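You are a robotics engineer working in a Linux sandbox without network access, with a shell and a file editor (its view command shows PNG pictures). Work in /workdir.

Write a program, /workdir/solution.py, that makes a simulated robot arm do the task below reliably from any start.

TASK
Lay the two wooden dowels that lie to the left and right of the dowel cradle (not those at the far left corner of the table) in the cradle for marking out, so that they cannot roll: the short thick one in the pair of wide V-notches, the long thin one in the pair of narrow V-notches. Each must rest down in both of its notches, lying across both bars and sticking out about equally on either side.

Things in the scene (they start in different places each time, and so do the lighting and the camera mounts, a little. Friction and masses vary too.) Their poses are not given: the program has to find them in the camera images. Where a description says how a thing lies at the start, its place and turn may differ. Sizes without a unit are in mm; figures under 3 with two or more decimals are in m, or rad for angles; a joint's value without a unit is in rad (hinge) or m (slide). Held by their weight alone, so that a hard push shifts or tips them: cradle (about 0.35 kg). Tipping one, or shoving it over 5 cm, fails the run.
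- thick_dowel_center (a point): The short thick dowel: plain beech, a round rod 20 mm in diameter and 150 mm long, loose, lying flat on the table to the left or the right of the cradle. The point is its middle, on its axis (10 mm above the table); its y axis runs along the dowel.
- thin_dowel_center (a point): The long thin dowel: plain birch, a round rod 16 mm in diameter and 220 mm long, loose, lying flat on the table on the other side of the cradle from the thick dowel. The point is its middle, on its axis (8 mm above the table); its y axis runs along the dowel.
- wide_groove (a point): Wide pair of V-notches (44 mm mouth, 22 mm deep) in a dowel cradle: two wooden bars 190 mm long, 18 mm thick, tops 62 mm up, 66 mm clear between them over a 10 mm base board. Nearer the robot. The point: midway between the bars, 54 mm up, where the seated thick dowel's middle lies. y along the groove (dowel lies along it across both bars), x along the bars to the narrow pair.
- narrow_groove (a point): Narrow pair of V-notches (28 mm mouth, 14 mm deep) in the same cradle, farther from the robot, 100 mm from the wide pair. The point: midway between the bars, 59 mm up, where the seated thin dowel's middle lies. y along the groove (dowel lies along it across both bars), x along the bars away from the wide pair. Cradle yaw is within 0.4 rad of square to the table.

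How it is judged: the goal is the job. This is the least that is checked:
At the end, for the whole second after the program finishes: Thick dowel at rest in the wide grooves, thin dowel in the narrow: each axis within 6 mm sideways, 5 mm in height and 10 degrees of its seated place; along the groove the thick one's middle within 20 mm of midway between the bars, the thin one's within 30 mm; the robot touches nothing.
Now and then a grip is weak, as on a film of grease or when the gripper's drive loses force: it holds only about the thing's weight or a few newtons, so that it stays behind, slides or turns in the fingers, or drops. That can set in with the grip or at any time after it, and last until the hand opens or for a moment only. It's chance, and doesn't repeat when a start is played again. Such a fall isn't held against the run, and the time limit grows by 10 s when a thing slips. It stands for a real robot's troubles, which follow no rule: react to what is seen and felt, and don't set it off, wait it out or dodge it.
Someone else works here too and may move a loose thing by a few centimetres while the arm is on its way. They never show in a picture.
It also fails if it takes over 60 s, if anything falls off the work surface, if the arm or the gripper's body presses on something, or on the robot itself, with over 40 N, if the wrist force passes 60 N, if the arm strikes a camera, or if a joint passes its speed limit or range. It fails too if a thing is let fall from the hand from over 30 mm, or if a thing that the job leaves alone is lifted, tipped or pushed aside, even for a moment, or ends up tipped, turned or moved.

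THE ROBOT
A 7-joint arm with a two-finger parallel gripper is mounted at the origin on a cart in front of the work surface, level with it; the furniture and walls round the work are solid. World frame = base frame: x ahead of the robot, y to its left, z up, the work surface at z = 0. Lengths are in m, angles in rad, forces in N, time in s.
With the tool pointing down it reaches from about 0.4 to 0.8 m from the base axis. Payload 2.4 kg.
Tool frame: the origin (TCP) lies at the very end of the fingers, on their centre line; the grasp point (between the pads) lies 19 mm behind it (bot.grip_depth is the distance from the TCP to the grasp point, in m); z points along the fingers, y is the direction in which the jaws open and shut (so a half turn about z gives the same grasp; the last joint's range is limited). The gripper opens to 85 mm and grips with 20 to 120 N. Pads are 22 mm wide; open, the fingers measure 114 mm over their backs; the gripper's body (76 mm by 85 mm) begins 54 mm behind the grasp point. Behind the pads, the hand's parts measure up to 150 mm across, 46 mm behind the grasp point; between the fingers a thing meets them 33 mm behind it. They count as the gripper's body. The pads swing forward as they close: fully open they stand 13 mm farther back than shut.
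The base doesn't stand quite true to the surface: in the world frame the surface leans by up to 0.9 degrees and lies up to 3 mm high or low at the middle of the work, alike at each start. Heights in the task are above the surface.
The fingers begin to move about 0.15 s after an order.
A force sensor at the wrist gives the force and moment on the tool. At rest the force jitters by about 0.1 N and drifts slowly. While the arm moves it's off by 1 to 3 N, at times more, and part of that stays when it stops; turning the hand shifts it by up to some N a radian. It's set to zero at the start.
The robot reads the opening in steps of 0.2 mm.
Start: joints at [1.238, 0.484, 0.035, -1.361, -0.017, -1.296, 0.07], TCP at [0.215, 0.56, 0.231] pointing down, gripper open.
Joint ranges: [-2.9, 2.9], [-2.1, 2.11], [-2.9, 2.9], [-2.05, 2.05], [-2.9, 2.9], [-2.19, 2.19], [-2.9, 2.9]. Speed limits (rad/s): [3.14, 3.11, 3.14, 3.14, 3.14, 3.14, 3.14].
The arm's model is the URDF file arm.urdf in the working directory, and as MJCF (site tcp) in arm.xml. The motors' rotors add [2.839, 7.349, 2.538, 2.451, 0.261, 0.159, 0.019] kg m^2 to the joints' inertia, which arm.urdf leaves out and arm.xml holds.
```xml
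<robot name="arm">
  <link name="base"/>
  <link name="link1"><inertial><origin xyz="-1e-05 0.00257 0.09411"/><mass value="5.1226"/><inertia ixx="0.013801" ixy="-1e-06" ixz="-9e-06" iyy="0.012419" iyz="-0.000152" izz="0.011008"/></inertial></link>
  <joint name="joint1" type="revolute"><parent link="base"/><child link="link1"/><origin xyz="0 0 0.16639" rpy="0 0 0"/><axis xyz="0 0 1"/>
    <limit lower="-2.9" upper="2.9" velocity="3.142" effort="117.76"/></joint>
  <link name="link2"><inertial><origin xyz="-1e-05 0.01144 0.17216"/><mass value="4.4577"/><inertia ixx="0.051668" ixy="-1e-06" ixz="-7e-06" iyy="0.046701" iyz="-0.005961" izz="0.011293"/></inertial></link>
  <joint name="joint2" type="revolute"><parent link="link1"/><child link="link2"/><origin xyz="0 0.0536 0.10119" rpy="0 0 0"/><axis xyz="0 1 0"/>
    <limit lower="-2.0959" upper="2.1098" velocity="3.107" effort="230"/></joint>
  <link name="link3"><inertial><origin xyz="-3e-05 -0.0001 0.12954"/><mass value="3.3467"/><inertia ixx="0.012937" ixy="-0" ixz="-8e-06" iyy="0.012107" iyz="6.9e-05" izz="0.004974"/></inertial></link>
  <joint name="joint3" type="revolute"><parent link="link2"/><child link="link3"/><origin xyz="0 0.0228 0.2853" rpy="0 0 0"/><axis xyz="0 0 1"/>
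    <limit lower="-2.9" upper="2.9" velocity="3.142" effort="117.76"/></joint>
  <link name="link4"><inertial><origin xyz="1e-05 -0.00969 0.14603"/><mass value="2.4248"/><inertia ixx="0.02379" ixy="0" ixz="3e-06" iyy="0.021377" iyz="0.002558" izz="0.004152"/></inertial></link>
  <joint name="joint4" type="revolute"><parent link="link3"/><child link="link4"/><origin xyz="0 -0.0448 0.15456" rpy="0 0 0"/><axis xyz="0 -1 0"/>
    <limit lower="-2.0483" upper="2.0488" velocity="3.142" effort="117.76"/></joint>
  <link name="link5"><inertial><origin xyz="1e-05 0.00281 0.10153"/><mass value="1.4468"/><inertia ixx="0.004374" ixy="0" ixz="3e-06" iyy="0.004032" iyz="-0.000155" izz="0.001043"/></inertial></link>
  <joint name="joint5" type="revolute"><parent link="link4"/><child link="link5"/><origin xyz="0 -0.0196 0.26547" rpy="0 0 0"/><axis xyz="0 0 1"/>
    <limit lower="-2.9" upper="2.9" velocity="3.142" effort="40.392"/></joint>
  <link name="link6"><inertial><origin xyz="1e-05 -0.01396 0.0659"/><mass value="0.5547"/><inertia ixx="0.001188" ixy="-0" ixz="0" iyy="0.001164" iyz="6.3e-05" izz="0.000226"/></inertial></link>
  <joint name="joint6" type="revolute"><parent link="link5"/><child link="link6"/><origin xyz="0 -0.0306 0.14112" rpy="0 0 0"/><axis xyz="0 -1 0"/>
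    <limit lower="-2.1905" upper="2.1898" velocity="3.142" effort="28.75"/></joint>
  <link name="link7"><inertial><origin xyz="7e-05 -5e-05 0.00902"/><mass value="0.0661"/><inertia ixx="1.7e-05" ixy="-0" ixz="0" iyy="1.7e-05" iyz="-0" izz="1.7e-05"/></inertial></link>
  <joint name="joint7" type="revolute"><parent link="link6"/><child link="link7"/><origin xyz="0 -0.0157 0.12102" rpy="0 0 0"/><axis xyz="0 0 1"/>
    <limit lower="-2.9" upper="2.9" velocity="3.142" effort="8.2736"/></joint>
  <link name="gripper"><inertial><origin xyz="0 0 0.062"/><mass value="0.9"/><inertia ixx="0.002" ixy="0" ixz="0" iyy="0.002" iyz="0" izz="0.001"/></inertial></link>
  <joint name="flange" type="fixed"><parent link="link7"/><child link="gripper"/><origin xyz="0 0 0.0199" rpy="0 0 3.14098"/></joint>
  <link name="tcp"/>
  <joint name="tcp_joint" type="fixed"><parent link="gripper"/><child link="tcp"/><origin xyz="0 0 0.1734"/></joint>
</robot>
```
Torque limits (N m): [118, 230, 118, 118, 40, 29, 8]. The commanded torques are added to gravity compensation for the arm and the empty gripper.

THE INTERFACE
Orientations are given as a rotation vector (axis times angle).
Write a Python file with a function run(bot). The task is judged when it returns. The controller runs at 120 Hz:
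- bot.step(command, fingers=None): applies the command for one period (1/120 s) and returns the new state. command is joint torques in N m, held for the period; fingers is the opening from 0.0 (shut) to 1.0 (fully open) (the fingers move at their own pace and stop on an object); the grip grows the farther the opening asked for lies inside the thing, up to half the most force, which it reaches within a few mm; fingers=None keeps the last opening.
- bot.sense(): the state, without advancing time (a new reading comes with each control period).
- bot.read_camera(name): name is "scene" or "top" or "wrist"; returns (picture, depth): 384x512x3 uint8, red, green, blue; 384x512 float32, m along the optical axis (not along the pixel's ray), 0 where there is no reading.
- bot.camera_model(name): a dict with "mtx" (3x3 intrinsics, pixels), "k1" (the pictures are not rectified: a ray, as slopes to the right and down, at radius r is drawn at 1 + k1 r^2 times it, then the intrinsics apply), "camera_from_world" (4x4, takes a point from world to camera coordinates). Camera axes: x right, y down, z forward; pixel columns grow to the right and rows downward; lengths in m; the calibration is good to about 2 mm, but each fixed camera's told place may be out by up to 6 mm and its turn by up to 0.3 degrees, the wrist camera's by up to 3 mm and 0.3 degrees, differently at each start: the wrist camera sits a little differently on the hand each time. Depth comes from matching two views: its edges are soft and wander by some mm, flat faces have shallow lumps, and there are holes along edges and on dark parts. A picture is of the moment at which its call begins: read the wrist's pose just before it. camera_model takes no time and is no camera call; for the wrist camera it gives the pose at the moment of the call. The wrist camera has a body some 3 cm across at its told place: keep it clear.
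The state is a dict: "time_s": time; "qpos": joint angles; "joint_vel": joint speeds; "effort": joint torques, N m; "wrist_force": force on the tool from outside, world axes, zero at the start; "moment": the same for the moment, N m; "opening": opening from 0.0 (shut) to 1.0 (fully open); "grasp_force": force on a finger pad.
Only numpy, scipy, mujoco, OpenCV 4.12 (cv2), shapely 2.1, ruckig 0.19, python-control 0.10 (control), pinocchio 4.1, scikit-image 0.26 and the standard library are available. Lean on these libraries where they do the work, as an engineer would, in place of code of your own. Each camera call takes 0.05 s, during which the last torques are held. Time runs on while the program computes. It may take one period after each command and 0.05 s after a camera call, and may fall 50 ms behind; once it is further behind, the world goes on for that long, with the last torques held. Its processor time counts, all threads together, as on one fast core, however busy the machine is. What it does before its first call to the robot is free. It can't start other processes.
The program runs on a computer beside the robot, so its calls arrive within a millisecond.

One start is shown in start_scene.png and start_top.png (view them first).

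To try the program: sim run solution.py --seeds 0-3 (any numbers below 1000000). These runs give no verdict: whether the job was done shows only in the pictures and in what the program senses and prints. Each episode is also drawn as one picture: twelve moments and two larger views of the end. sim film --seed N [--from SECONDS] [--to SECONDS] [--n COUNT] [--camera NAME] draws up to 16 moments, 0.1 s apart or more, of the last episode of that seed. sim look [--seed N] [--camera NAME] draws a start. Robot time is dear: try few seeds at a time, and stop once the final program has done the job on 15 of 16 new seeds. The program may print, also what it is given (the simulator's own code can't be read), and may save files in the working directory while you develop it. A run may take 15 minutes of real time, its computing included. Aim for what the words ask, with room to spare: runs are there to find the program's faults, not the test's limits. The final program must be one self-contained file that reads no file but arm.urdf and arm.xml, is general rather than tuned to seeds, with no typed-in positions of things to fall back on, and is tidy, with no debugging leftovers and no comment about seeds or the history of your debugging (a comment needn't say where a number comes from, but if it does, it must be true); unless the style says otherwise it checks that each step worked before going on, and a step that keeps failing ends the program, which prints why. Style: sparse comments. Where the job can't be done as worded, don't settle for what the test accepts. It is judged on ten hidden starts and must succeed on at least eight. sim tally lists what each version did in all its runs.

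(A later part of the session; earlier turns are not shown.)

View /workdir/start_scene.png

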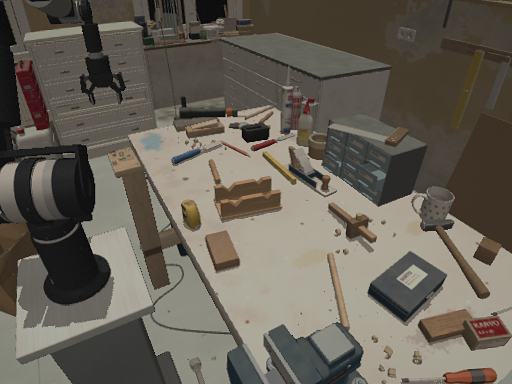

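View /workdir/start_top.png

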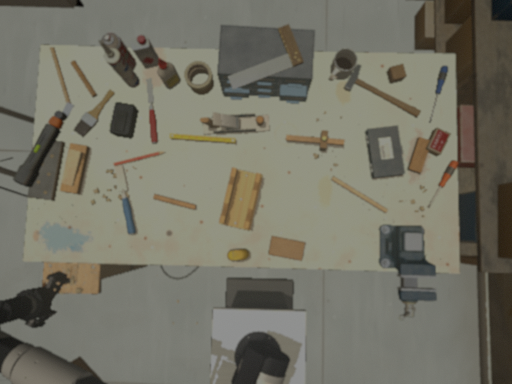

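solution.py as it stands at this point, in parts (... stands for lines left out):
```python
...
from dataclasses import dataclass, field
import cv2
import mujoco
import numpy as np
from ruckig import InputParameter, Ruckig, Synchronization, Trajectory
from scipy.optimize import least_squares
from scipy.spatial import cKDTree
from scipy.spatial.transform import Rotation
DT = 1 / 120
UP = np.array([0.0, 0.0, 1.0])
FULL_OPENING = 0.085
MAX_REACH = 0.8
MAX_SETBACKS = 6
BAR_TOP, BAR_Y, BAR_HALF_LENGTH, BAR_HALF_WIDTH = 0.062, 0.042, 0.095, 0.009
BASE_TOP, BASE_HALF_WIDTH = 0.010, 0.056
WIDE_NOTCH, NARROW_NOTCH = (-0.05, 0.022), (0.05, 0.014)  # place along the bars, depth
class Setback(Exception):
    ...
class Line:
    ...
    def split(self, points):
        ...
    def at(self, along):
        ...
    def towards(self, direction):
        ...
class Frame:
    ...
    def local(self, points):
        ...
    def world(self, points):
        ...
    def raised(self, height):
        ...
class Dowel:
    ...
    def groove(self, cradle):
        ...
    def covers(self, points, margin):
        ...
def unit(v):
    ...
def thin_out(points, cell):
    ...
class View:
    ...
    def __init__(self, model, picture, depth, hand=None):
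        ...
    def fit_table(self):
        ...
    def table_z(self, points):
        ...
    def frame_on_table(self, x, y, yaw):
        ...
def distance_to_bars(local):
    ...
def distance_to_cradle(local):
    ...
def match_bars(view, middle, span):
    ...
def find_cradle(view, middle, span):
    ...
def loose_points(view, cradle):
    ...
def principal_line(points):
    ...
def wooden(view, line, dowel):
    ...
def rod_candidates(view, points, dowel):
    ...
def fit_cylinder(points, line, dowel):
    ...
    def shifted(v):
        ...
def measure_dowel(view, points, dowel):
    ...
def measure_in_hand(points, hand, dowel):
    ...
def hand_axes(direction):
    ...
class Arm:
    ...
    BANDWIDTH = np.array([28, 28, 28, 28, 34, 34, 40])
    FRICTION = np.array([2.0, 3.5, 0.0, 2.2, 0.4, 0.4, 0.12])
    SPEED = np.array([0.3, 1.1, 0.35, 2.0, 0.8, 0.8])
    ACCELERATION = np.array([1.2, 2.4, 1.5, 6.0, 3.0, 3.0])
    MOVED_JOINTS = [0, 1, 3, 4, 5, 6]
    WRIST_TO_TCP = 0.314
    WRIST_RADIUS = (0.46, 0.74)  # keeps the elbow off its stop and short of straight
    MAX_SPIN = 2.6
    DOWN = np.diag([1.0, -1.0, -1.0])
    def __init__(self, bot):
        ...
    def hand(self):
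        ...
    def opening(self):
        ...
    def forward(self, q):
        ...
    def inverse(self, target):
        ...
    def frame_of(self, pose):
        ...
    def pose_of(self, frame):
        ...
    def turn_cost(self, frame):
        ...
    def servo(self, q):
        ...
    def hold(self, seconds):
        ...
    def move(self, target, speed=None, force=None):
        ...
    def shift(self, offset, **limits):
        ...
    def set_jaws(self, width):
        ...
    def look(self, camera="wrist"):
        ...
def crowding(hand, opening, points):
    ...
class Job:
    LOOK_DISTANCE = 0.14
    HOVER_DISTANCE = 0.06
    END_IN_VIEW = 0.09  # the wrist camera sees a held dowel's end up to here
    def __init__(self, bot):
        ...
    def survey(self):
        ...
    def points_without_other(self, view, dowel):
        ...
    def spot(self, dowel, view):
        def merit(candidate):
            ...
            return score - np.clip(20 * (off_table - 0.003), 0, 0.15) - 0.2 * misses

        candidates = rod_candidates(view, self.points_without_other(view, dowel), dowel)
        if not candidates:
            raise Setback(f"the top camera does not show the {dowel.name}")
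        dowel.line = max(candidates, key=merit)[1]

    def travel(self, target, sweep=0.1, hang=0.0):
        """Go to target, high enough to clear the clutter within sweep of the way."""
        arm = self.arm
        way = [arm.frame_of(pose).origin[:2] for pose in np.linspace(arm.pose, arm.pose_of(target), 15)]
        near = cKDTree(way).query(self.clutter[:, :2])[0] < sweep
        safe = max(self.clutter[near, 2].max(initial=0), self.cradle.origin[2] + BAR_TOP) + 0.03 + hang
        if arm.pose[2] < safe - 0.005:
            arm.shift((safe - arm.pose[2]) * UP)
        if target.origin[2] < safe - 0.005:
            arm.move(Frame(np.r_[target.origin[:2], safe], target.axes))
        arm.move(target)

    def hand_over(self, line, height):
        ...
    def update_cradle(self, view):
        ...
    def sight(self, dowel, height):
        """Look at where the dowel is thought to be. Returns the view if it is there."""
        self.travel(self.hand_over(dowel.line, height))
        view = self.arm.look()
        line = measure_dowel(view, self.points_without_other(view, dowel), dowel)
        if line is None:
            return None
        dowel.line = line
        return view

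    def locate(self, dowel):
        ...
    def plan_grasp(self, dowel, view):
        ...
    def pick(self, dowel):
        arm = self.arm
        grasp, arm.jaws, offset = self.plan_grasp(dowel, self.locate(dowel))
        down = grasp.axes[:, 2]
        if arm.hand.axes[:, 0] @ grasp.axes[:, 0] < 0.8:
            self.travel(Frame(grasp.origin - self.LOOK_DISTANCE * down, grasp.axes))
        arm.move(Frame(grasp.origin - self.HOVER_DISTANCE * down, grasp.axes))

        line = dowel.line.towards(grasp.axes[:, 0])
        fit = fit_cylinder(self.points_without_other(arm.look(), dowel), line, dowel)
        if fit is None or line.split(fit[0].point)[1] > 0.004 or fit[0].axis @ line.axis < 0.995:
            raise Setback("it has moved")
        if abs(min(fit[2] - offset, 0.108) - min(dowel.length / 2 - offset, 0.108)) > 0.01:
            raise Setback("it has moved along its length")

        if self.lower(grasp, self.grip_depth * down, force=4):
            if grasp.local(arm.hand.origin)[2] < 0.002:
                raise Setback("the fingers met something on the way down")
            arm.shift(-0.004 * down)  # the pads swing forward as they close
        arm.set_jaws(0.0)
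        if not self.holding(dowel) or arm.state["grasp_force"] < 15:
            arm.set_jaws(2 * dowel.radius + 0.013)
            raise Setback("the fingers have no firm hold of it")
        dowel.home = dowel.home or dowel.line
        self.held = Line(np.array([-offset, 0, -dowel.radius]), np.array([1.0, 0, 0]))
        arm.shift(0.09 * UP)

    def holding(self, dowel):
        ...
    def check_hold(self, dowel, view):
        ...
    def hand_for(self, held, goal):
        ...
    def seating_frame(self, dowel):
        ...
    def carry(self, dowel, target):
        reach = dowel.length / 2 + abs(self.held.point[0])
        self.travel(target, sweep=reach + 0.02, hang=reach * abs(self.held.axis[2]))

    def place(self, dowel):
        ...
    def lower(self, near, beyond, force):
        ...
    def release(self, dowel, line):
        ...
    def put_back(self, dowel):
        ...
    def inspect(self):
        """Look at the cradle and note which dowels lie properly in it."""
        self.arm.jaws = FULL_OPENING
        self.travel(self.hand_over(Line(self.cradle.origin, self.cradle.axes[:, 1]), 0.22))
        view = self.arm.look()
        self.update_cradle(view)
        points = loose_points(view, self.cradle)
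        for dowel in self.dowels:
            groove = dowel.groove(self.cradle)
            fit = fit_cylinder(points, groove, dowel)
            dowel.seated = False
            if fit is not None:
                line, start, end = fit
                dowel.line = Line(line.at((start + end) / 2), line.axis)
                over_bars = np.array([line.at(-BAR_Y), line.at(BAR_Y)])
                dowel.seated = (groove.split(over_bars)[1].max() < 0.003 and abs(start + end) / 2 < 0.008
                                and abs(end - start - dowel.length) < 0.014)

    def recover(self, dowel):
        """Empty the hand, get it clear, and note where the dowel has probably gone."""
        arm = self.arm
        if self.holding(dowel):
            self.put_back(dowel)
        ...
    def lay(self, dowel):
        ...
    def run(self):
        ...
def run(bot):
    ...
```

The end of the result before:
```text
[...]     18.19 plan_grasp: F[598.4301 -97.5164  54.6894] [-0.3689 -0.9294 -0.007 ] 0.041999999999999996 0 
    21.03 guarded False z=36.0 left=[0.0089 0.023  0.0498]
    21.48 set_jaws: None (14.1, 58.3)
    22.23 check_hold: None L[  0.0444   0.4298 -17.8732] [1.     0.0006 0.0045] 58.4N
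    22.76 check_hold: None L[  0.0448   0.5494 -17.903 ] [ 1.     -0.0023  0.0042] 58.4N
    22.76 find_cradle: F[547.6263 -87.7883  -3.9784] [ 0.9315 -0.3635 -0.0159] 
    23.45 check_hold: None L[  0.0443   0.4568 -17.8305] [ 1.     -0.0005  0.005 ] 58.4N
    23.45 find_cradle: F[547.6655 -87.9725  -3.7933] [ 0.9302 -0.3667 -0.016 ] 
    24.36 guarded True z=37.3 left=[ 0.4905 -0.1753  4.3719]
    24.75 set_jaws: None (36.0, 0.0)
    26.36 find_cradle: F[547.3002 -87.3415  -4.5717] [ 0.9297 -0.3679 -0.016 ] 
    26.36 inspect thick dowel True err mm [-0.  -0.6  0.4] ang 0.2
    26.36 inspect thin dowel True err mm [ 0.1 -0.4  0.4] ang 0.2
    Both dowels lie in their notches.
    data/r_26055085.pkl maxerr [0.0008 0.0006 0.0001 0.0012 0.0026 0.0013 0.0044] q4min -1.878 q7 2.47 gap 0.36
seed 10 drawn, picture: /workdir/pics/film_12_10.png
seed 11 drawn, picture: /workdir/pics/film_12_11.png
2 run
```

```bash
cd /workdir; sim film --seed 10 --from 6.4 --to 24 --n 16 --camera wrist
```

View /workdir/pics/film_12_10.png

```text
picture: /workdir/pics/part_0_10.png
```

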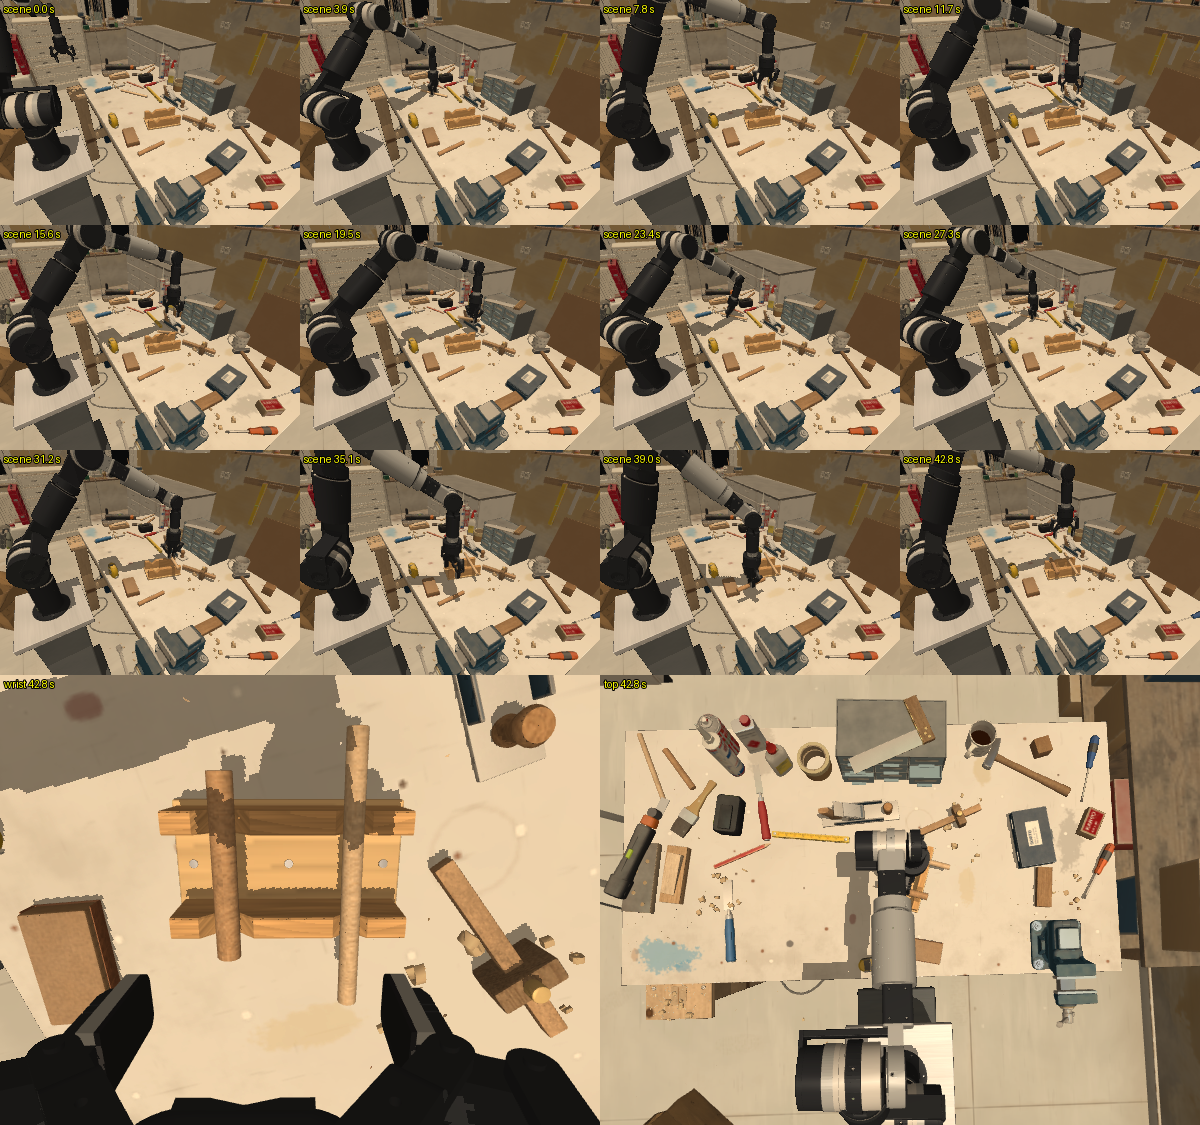

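View /workdir/pics/part_0_10.png

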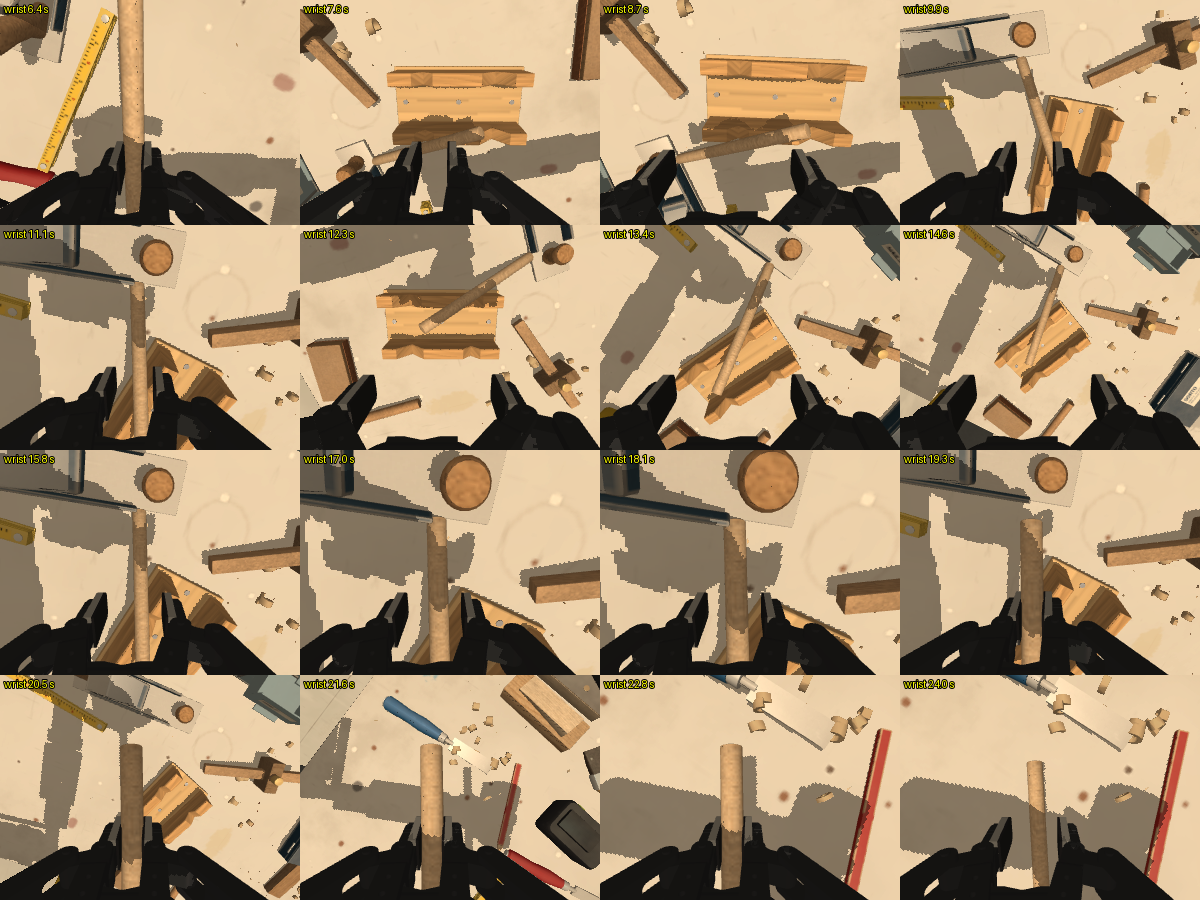

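```bash
cd /workdir; python3 - <<'E'
s=open('solution.py').read()
def rep(a,b):
    global s
    assert s.count(a)==1,(a,s.count(a)); s=s.replace(a,b)
rep("def travel(self, target, sweep=0.1, hang=0.0):","def travel(self, target, sweep=0.1, hang=0.0, speed=None):")
rep('''            arm.move(Frame(np.r_[target.origin[:2], safe], target.axes))
        arm.move(target)''','''            arm.move(target.raised(safe - target.origin[2]), speed)
        arm.move(target, speed)''')
rep("hang=reach * abs(self.held.axis[2]))","hang=reach * abs(self.held.axis[2]), speed=0.2)")
rep("self.travel(self.hand_over(dowel.line, height))","self.travel(self.hand_over(dowel.line, height + dowel.length / 2 * abs(dowel.line.axis[2])))")
rep('''                dowel.line = Line(line.at((start + end) / 2), line.axis)
                over_bars''','''                over_bars''')
rep('''                                and abs(end - start - dowel.length) < 0.014)
''','''                                and abs(end - start - dowel.length) < 0.014)
                if dowel.seated:
                    dowel.line = Line(line.at((start + end) / 2), line.axis)
        for dowel in self.dowels:
            if not dowel.seated and dowel.home:
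                dowel.line = measure_dowel(view, self.points_without_other(view, dowel), dowel) or dowel.line
''')
rep("        arm.move(Frame(grasp.origin - self.HOVER_DISTANCE * down, grasp.axes))\n\n","        arm.move(Frame(grasp.origin - self.HOVER_DISTANCE * down, grasp.axes))\n\n")
open('solution.py','w').write(s)
E
cat > fault2.py <<'E'

_rec=Job.recover
def _recover(s,d):
    _rec(s,d)
    if d is s.dowels[1] and d.setbacks==1 and not d.seated:
        d.line=Line(np.array([.5,.3,.01]),np.array([1.,0,0]));print('MISLED')
Job.recover=_recover
_pl=Job.place;_n=[0]
def _place(s,d):
    _n[0]+=1
    if _n[0]==2: s.cradle=Frame(s.cradle.origin+[.025,-.025,0],s.cradle.axes);print('CRADLE BELIEF SHIFTED')
    _pl(s,d)
Job.place=_place
E
(cat solution.py hooks.py fault.py fault2.py; echo 'DIST=[.33,.2]') > devf.py; sim run devf.py --seeds 12-14
```

```text
seed 12: ran (40.08 s, 0.54 s of it while the program computed)
  peaks (forces smoothed over 0.04 s; joint_speed as a share of its limit): {'wrist_N': 9.44, 'joint_speed': 0.62}
  printed:
    0.15 find_cradle: F[618.1146  -8.4055  -4.9003] [ 0.9723 -0.2334 -0.0078] 
    2.12 measure_dowel: L[560.608  169.1572  11.6149] [-0.8317  0.5551  0.0136] 
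    2.12 plan_grasp: F[560.608  169.1572  11.6149] [ 0.8317 -0.5551 -0.0136] 0.041999999999999996 0 
    4.53 guarded True z=0.1 left=[ 0.1509 -0.001   7.1362]
    5.19 set_jaws: None (13.3, 58.7)
    5.525 INJECT [0.5608 0.1691 0.0591]
    5.94 check_hold: None L[ 0.0145 -0.5215 81.913 ] [ 1.     -0.0019 -0.0002] 0.0N
    thin dowel: it slipped out of the fingers
    8.30 measure_dowel: L[560.6786 170.1736  11.6323] [-0.8311  0.5559  0.0137] 
    8.30 plan_grasp: F[560.6786 170.1736  11.6323] [ 0.8311 -0.5559 -0.0137] 0.041999999999999996 0 
    10.71 guarded True z=0.1 left=[0.1347 0.0081 7.1352]
    11.37 set_jaws: None (13.3, 58.6)
    CRADLE BELIEF SHIFTED
    12.12 check_hold: None L[ 0.001  -0.5606 -6.9028] [ 1.      0.001  -0.0004] 58.5N
    13.36 check_hold: None L[ 0.0009 -0.4343 -6.9602] [ 1.      0.0007 -0.0003] 58.5N
    13.36 find_cradle: F[615.4942 -19.5652   0.69  ] [ 0.9671 -0.2542 -0.0086] 
    14.03 check_hold: None L[ 0.0014 -0.4854 -6.8463] [ 1.      0.0021 -0.0027] 58.5N
    14.03 find_cradle: F[615.2743 -19.3562   0.5545] [ 0.9671 -0.2541 -0.0083] 
    15.01 guarded True z=52.2 left=[-0.2475  0.0416  3.6236]
    15.40 set_jaws: None (36.0, 0.0)
    16.71 find_cradle: F[615.4719 -18.9143   1.3146] [ 0.967  -0.2547 -0.0084] 
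    16.71 inspect thin dowel True err mm [-0.4 -2.4 -0.1] ang 0.3
    18.02 measure_dowel: L[ 554.1972 -161.7593   10.1642] [-0.7496  0.6619  0.0104] 
    18.02 plan_grasp: F[ 554.1972 -161.7593   10.1642] [ 0.7496 -0.6619 -0.0104] 0.046 0 
    20.58 guarded True z=-4.1 left=[0.0942 0.0033 4.4494]
    21.24 set_jaws: None (17.7, 58.7)
    21.5917 INJECT [ 0.5543 -0.1617  0.0599]
    thick dowel: it is not seen in the fingers
    MISLED
    23.78 measure_dowel: None 
    24.73 measure_dowel: L[626.1931 378.3084  16.7488] [-0.5079  0.8614  0.008 ] 
    25.88 measure_dowel: None 
    27.31 find_cradle: F[623.4111 -14.6236  -5.0611] [ 0.9859 -0.167  -0.0067] 
    29.57 measure_dowel: L[ 552.6838 -159.4825   10.1283] [-0.7522  0.6588  0.0142] 
    29.57 plan_grasp: F[ 552.6838 -159.4825   10.1283] [ 0.7522 -0.6588 -0.0142] 0.046 0 
    32.14 guarded True z=-4.1 left=[0.1263 0.0088 4.5119]
    32.80 set_jaws: None (17.7, 58.7)
    33.55 check_hold: None L[-1.9669 -0.5125 -9.4309] [ 1.      0.0003 -0.0016] 58.6N
    35.17 check_hold: None L[-1.9904 -0.4832 -9.4716] [ 1.      0.0005 -0.0016] 58.6N
    35.17 find_cradle: F[615.5818 -19.4964   0.9314] [ 0.9666 -0.2562 -0.0085] 
    35.81 check_hold: None L[-2.0112 -0.4562 -9.5037] [1.     0.0001 0.0001] 58.6N
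    35.81 find_cradle: F[615.3754 -19.6084   0.8411] [ 0.9668 -0.2554 -0.0081] 
    36.82 guarded True z=45.7 left=[-0.2151  0.042   3.8579]
    37.21 set_jaws: None (39.9, 0.0)
    38.53 find_cradle: F[615.7782 -19.0446   1.3178] [ 0.9666 -0.256  -0.0084] 
    38.53 inspect thin dowel True err mm [-0.5 -0.4 -0. ] ang 0.3
    38.53 inspect thick dowel True err mm [ 0.  -2.9  0. ] ang 0.2
    Both dowels lie in their notches.
    data/r_26151282.pkl maxerr [0.0008 0.0007 0.0003 0.0012 0.0027 0.0021 0.0044] q4min -1.666 q7 1.88 gap 0.44
seed 13: ran (41.64 s, 0.47 s of it while the program computed)
  peaks (forces smoothed over 0.04 s; joint_speed as a share of its limit): {'wrist_N': 8.82, 'joint_speed': 0.62}; upsets: ['thick_dowel was moved 32 mm at 17.4 s']
  printed:
    0.15 find_cradle: F[619.4802 159.228    5.7462] [ 0.9747 -0.2235 -0.0064] 
    1.66 measure_dowel: L[381.2146 330.1664  13.3093] [-0.2773  0.9607  0.0146] 
    1.66 plan_grasp: F[381.2146 330.1664  13.3093] [-0.2773  0.9607  0.0146] 0.041999999999999996 0 
    4.02 guarded True z=3.3 left=[ 0.0319 -0.109   8.6602]
    4.67 set_jaws: None (13.3, 58.5)
    5.42 check_hold: None L[ 0.0053  1.2009 -5.9669] [ 1.     -0.0011 -0.002 ] 58.5N
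    6.0417 INJECT [0.3933 0.3293 0.1279]
    thin dowel: it slipped out of the fingers
    8.31 measure_dowel: L[518.7712 303.3805  11.9565] [-0.0466 -0.9988 -0.0139] 
    8.31 plan_grasp: F[518.7712 303.3805  11.9565] [0.0466 0.9988 0.0139] 0.041999999999999996 0 
    10.65 guarded True z=2.0 left=[-0.0289 -0.068   8.7268]
    11.31 set_jaws: None (13.3, 58.6)
    CRADLE BELIEF SHIFTED
    12.06 check_hold: None L[-0.0038  1.227  -5.8584] [1.     0.0026 0.0003] 58.5N
    13.59 check_hold: None L[-0.0039  1.3195 -5.8144] [ 1.      0.0019 -0.0004] 58.5N
    13.59 find_cradle: F[615.8244 154.401    1.1131] [ 0.9816 -0.1907 -0.0077] 
    14.30 check_hold: None L[-0.0039  1.2649 -5.8389] [ 1.      0.0015 -0.0005] 58.5N
    14.30 find_cradle: F[615.7749 154.5783   1.0988] [ 0.9821 -0.1883 -0.0076] 
    15.21 guarded True z=54.3 left=[0.0653 0.2127 4.1367]
    15.60 set_jaws: None (36.0, 0.0)
    16.91 find_cradle: F[616.3158 154.7108   1.3212] [ 0.9821 -0.1884 -0.0079] 
    16.91 inspect thin dowel True err mm [-0.2  2.8  0.2] ang 0.1
    18.12 measure_dowel: L[ 562.7285 -174.6136    8.3571] [-0.9947  0.1029  0.0043] 
    18.12 plan_grasp: F[ 562.7285 -174.6136    8.3571] [ 0.9947 -0.1029 -0.0043] 0.046 0 
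    20.62 guarded True z=-4.1 left=[ 0.0479 -0.015   6.2177]
    21.28 set_jaws: None (17.7, 58.6)
    22.03 check_hold: None L[-2.0806  1.215  -8.3567] [ 1.     -0.0025  0.0014] 58.6N
    22.9667 INJECT [ 0.5887 -0.0345  0.1116]
    thick dowel: it slipped out of the fingers
    24.68 find_cradle: F[616.3911 154.6268   1.3406] [ 0.9821 -0.188  -0.0076] 
    24.68 measure_dowel: L[608.0137 -60.1147   8.7026] [-0.9121 -0.4099  0.0026] 
    24.68 inspect thin dowel True err mm [-0.2  2.5  0.1] ang 0.1
    MISLED
    26.15 measure_dowel: None 
    27.09 measure_dowel: None 
    28.46 find_cradle: F[621.986  158.1678   5.7232] [ 0.9719 -0.2353 -0.0063] 
    30.75 measure_dowel: L[ 675.1684 -200.9757    7.055 ] [-0.9136 -0.4066  0.0025] 
    30.75 plan_grasp: F[ 675.1684 -200.9757    7.055 ] [ 0.9136  0.4066 -0.0025] 0.046 0 
    33.24 guarded True z=-5.2 left=[0.0503 0.0634 6.4689]
    33.90 set_jaws: None (17.7, 58.7)
    34.65 check_hold: None L[-9.2752  1.2329 -8.1425] [ 1.     -0.0065 -0.0019] 58.6N
    36.48 check_hold: None L[-9.3344  1.2335 -8.1166] [ 1.     -0.0061 -0.0029] 58.6N
    36.48 find_cradle: F[615.8237 154.5274   1.3264] [ 0.9823 -0.1873 -0.0075] 
    37.17 check_hold: None L[-9.3271  1.1616 -8.1034] [ 1.     -0.0048 -0.0022] 58.6N
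    37.17 find_cradle: F[615.8513 154.5499   1.3048] [ 0.9823 -0.1874 -0.0078] 
    38.16 guarded True z=47.8 left=[-0.173  -0.0058  3.9299]
    38.55 set_jaws: None (39.9, 0.0)
    40.09 find_cradle: F[616.2703 154.4971   1.3167] [ 0.9817 -0.19   -0.0077] 
    40.09 inspect thin dowel True err mm [-0.1  2.9  0.2] ang 0.1
    40.09 inspect thick dowel True err mm [0.  1.3 0.3] ang 0.1
    Both dowels lie in their notches.
    data/r_26156042.pkl maxerr [0.0009 0.0034 0.0004 0.0012 0.0026 0.0021 0.0036] q4min -1.876 q7 1.11 gap 0.35
seed 14: ran (49.33 s, 0.53 s of it while the program computed)
  peaks (forces smoothed over 0.04 s; joint_speed as a share of its limit): {'wrist_N': 24.72, 'joint_speed': 0.62}
  printed:
    0.15 find_cradle: F[503.6598  73.248    1.9571] [ 0.9553  0.2955 -0.0059] 
    1.77 measure_dowel: L[481.8103 385.7517  14.3224] [-0.7597 -0.6502 -0.0044] 
    1.77 plan_grasp: F[481.8103 385.7517  14.3224] [0.7597 0.6502 0.0044] 0.046 0 
    4.22 guarded True z=2.7 left=[-0.0009  0.0067  7.1213]
    4.88 set_jaws: None (17.7, 58.7)
    5.2 INJECT [0.4822 0.3857 0.0594]
    thick dowel: it slipped out of the fingers
    6.52 measure_dowel: L[481.19   386.549   14.2498] [-0.7598 -0.6502 -0.0028] 
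    6.52 plan_grasp: F[481.19   386.549   14.2498] [0.7598 0.6502 0.0028] 0.046 0 
    8.93 guarded True z=2.8 left=[0.0043 0.0202 7.2148]
    9.59 set_jaws: None (17.7, 58.7)
    CRADLE BELIEF SHIFTED
    10.34 check_hold: None L[-0.7813  0.4363 -7.3703] [ 1.     -0.0008  0.0005] 58.6N
    12.27 check_hold: None L[-1.3844  0.3373 -7.3835] [ 1.      0.0011 -0.002 ] 58.6N
    12.27 find_cradle: F[504.7542  73.7898   0.6382] [ 0.9593  0.2825 -0.0028] 
    12.93 check_hold: None L[-0.7762  0.4596 -7.4085] [ 1.     -0.0005 -0.0009] 58.6N
    12.93 find_cradle: F[504.5224  73.6581   0.6588] [ 0.9586  0.2847 -0.0028] 
    13.93 guarded True z=47.4 left=[-0.0644 -0.0682  3.899 ]
    14.32 set_jaws: None (39.9, 0.0)
    15.65 find_cradle: F[504.7124  73.8752   0.6462] [ 0.9592  0.2826 -0.0026] 
    15.65 inspect thick dowel True err mm [-0.  -0.6  0.3] ang 0.4
    17.11 measure_dowel: L[ 458.3407 -245.3396    5.7016] [-0.9675  0.2525  0.0091] 
    17.11 plan_grasp: F[ 458.3407 -245.3396    5.7016] [ 0.9675 -0.2525 -0.0091] 0.041999999999999996 0 
    19.43 guarded True z=-3.5 left=[ 0.0941 -0.0866  9.4789]
    20.08 set_jaws: None (13.3, 58.6)
    20.83 check_hold: None L[ 0.0064  0.2408 -4.9572] [ 1.      0.0013 -0.0022] 58.6N
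    21.9 INJECT [ 0.5268 -0.1087  0.1149]
    thin dowel: it slipped out of the fingers
    23.72 find_cradle: F[505.3211  71.0492   0.6611] [ 0.9585  0.2851 -0.007 ] 
    23.72 measure_dowel: L[538.744  -26.6194  40.7059] [-0.4038 -0.8598 -0.3126] 
    23.72 inspect thick dowel True err mm [0.3 0.1 0.3] ang 0.3
    MISLED
    25.48 measure_dowel: None 
    26.43 measure_dowel: None 
    27.79 find_cradle: F[508.7903  79.4411   1.8399] [ 0.9306  0.3659 -0.0039] 
    29.82 measure_dowel: L[538.1382 -25.6977  41.3191] [-0.4024 -0.8607 -0.3119] 
    29.82 plan_grasp: F[524.0541 -55.8213  30.4009] [0.4024 0.8607 0.3119] 0.041999999999999996 -0.035 
    32.76 guarded False z=12.7 left=[-0.0031 -0.0045  0.0454]
    33.21 set_jaws: None (14.1, 58.4)
    33.96 check_hold: None L[ 34.9834   0.3444 -18.0386] [ 1.     -0.0015 -0.0017] 58.4N
    thin dowel: it sits too far off in the fingers
    36.57 guarded True z=-1.2 left=[-0.0368 -0.1801  2.7181]
    36.96 set_jaws: None (36.0, 0.0)
    38.56 measure_dowel: L[ 457.4142 -236.1128    5.8391] [-0.9672  0.2541  0.008 ] 
    38.56 plan_grasp: F[ 457.4142 -236.1128    5.8391] [ 0.9672 -0.2541 -0.008 ] 0.041999999999999996 0 
    40.86 guarded True z=-3.4 left=[0.1385 0.0141 9.4503]
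    41.52 set_jaws: None (13.5, 58.6)
    42.27 check_hold: None L[-0.0007  0.3527 -5.0219] [1.     0.0004 0.0002] 58.5N
    44.44 check_hold: None L[-0.0007  0.365  -5.0111] [1.     0.0013 0.0012] 58.5N
    44.44 find_cradle: F[504.3488  73.6557   0.4588] [ 0.9584  0.2854 -0.0026] 
    45.13 check_hold: None L[-0.0007  0.4246 -4.9524] [ 1.      0.0009 -0.0009] 58.5N
    45.13 find_cradle: F[504.3408  73.5396   0.4333] [ 0.9587  0.2843 -0.0026] 
    46.08 guarded True z=54.4 left=[0.1653 0.0517 3.7314]
    46.48 set_jaws: None (36.0, 0.0)
    47.77 find_cradle: F[504.7375  73.6792   0.6441] [ 0.9592  0.2829 -0.0028] 
    47.77 inspect thick dowel True err mm [ 0.1 -2.2  0.2] ang 0.3
    47.77 inspect thin dowel True err mm [-0.1 -0.1  0.1] ang 0.2
    Both dowels lie in their notches.
    data/r_26162346.pkl maxerr [0.0009 0.0006 0.0003 0.0012 0.0024 0.0022 0.0044] q4min -1.973 q7 1.7 gap 0.44
seed 12 drawn, picture: /workdir/pics/film_15_12.png
seed 13 drawn, picture: /workdir/pics/film_15_13.png
seed 14 drawn, picture: /workdir/pics/film_15_14.png
3 run
```

```bash
cd /workdir; cat > v6.py <<'E'
import pickle,glob,numpy as np,cv2
import solution as S
from solution import *
np.set_printoptions(precision=3,suppress=True,linewidth=200)
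R,L=pickle.load(open('data/r_26151282.pkl','rb'))
ims=[r[2][...,::-1] for r in R if 23<r[0]<26];cv2.imwrite('m.png',np.hstack(ims))
# statistics of every accepted fit, in every wrist view
for f in sorted(glob.glob('data/r_*')):
    R,L=pickle.load(open(f,'rb'));c=find_cradle(View(*R[0][1:4]),(.58,0),.28)
    for t,m,p,d,h in R:
        if h is None: continue
        v=View(m,p,d,Frame(*h))
        try: c=find_cradle(v,c.origin,.06) if np.linalg.norm(h[0][:2]-c.origin[:2])<.06 else c
        except Setback: pass
        pts=loose_points(v,c)
        for D in [Dowel("thick", 0.010, 0.150, WIDE_NOTCH), Dowel("thin", 0.008, 0.220, NARROW_NOTCH)]:
            D.line=Line(h[0],h[1][:,0]);l=measure_dowel(v,pts,D)
            if l is None: continue
            al,aw=l.split(pts);k=(aw<D.radius+.004)&(abs(al)<D.length/2);q=pts[k];nm=np.linalg.svd(l.axis[None])[2][1:]
            fit=least_squares(lambda x:Line(l.point+x[:2]@nm,l.axis).split(q)[1]-x[2],[0,0,D.radius],loss='cauchy',f_scale=.001)
            D.line=l;kk=D.covers(v.points,.002)&(v.height>.005)
            print(f[-7:-4],round(t,1),D.name,l.point,'z',round(h[0][2],2),'r %.1f med %.2f on %.2f w %.2f h %.1f'%(fit.x[2]*1e3,np.median(abs(aw[k]-D.radius))*1e3,(abs(aw[k]-D.radius)<.002).mean(),np.median(v.warmth[kk]),1e3*(l.point[2]-v.table_z(l.point))),'len %.0f'%(1e3*np.diff(fit_cylinder(pts,l,D)[1:])[0]))
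E
python3 v6.py > stats.txt; wc -l stats.txt; sort -k2,2 stats.txt | awk '{print}' | grep thick | sort -t'r' -k2 | cut -c1-120 | head -90; grep thin stats.txt | sed 's/.* z /z /' | sort -k4 -n | sed -n '1,8p;$p'
```

View /workdir/m.png

```text
29 stats.txt
259 17.5 thick [0.588 0.016 0.053] z 0.08 r 7.4 med 0.50 on 1.00 w 0.32 h 57.8 len 163
415 7.0 thick [0.664 0.075 0.127] z 0.12 r 7.5 med 0.40 on 1.00 w 0.44 h 127.8 len 150
415 5.5 thick [0.554 0.372 0.099] z 0.1 r 7.5 med 0.41 on 1.00 w 0.41 h 95.5 len 152
259 6.8 thick [ 0.564 -0.029  0.131] z 0.13 r 7.5 med 0.42 on 1.00 w 0.50 h 135.6 len 149
415 7.7 thick [0.659 0.067 0.08 ] z 0.08 r 7.6 med 0.40 on 1.00 w 0.45 h 80.3 len 152
060 18.1 thick [ 0.703 -0.137  0.078] z 0.07 r 7.6 med 0.41 on 1.00 w 0.43 h 80.2 len 152
259 5.4 thick [0.51  0.371 0.096] z 0.1 r 7.6 med 0.42 on 1.00 w 0.38 h 96.0 len 149
259 7.5 thick [ 0.568 -0.038  0.075] z 0.08 r 7.7 med 0.41 on 1.00 w 0.51 h 79.8 len 149
060 16.0 thick [ 0.544 -0.327  0.093] z 0.09 r 7.7 med 0.42 on 1.00 w 0.44 h 95.7 len 153
259 20.3 thick [0.483 0.024 0.051] z 0.22 r 9.0 med 0.43 on 1.00 w 0.69 h 54.7 len 146
060 2.1 thick [0.428 0.222 0.015] z 0.16 r 9.2 med 0.42 on 1.00 w 0.67 h 10.2 len 145
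060 11.2 thick [ 0.606 -0.101  0.054] z 0.22 r 9.2 med 0.47 on 1.00 w 0.68 h 54.2 len 144
415 12.5 thick [ 0.507 -0.299  0.007] z 0.07 r 9.4 med 0.39 on 1.00 w 0.54 h 10.1 len 146
415 11.7 thick [ 0.507 -0.299  0.007] z 0.15 r 9.4 med 0.43 on 1.00 w 0.60 h 10.1 len 145
259 11.8 thick [ 0.422 -0.288  0.004] z 0.15 r 9.4 med 0.43 on 1.00 w 0.63 h 10.2 len 145
060 17.4 thick [ 0.606 -0.102  0.054] z 0.13 r 9.4 med 0.45 on 1.00 w 0.66 h 54.3 len 146
060 20.8 thick [ 0.606 -0.101  0.054] z 0.22 r 9.4 med 0.45 on 1.00 w 0.68 h 54.3 len 144
259 12.6 thick [ 0.422 -0.287  0.004] z 0.06 r 9.6 med 0.36 on 1.00 w 0.56 h 10.2 len 148
060 2.9 thick [0.428 0.222 0.015] z 0.07 r 9.6 med 0.38 on 1.00 w 0.68 h 10.1 len 146
z 0.22 r 7.0 med 0.41 on 1.00 w 0.43 h 59.5 len 214
z 0.15 r 7.2 med 0.44 on 1.00 w 0.43 h 8.1 len 215
z 0.16 r 7.2 med 0.43 on 1.00 w 0.47 h 8.2 len 216
z 0.07 r 7.3 med 0.39 on 1.00 w 0.41 h 8.2 len 215
z 0.22 r 7.3 med 0.46 on 0.99 w 0.50 h 59.7 len 215
z 0.22 r 7.3 med 0.47 on 0.99 w 0.51 h 59.8 len 215
z 0.22 r 7.3 med 0.47 on 1.00 w 0.44 h 59.6 len 213
z 0.16 r 7.4 med 0.41 on 1.00 w 0.45 h 8.3 len 217
z 0.07 r 7.6 med 0.38 on 1.00 w 0.47 h 8.2 len 217
Traceback (most recent call last):
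  File "/workdir/v6.py", line 22, in <module>
    print(f[-7:-4],round(t,1),D.name,l.point,'z',round(h[0][2],2),'r %.1f med %.2f on %.2f w %.2f h %.1f'%(fit.x[2]*1e3,np.median(abs(aw[k]-D.radius))*1e3,(abs(aw[k]-D.radius)<.002).mean(),np.median(v.warmth[kk]),1e3*(l.point[2]-v.table_z(l.point))),'len %.0f'%(1e3*np.diff(fit_cylinder(pts,l,D)[1:])[0]))
                                                                                                                                                                                                                                                                                  ~~~~~~~~~~~~~~~~~~~~~^^^^
TypeError: 'NoneType' object is not subscriptable
```

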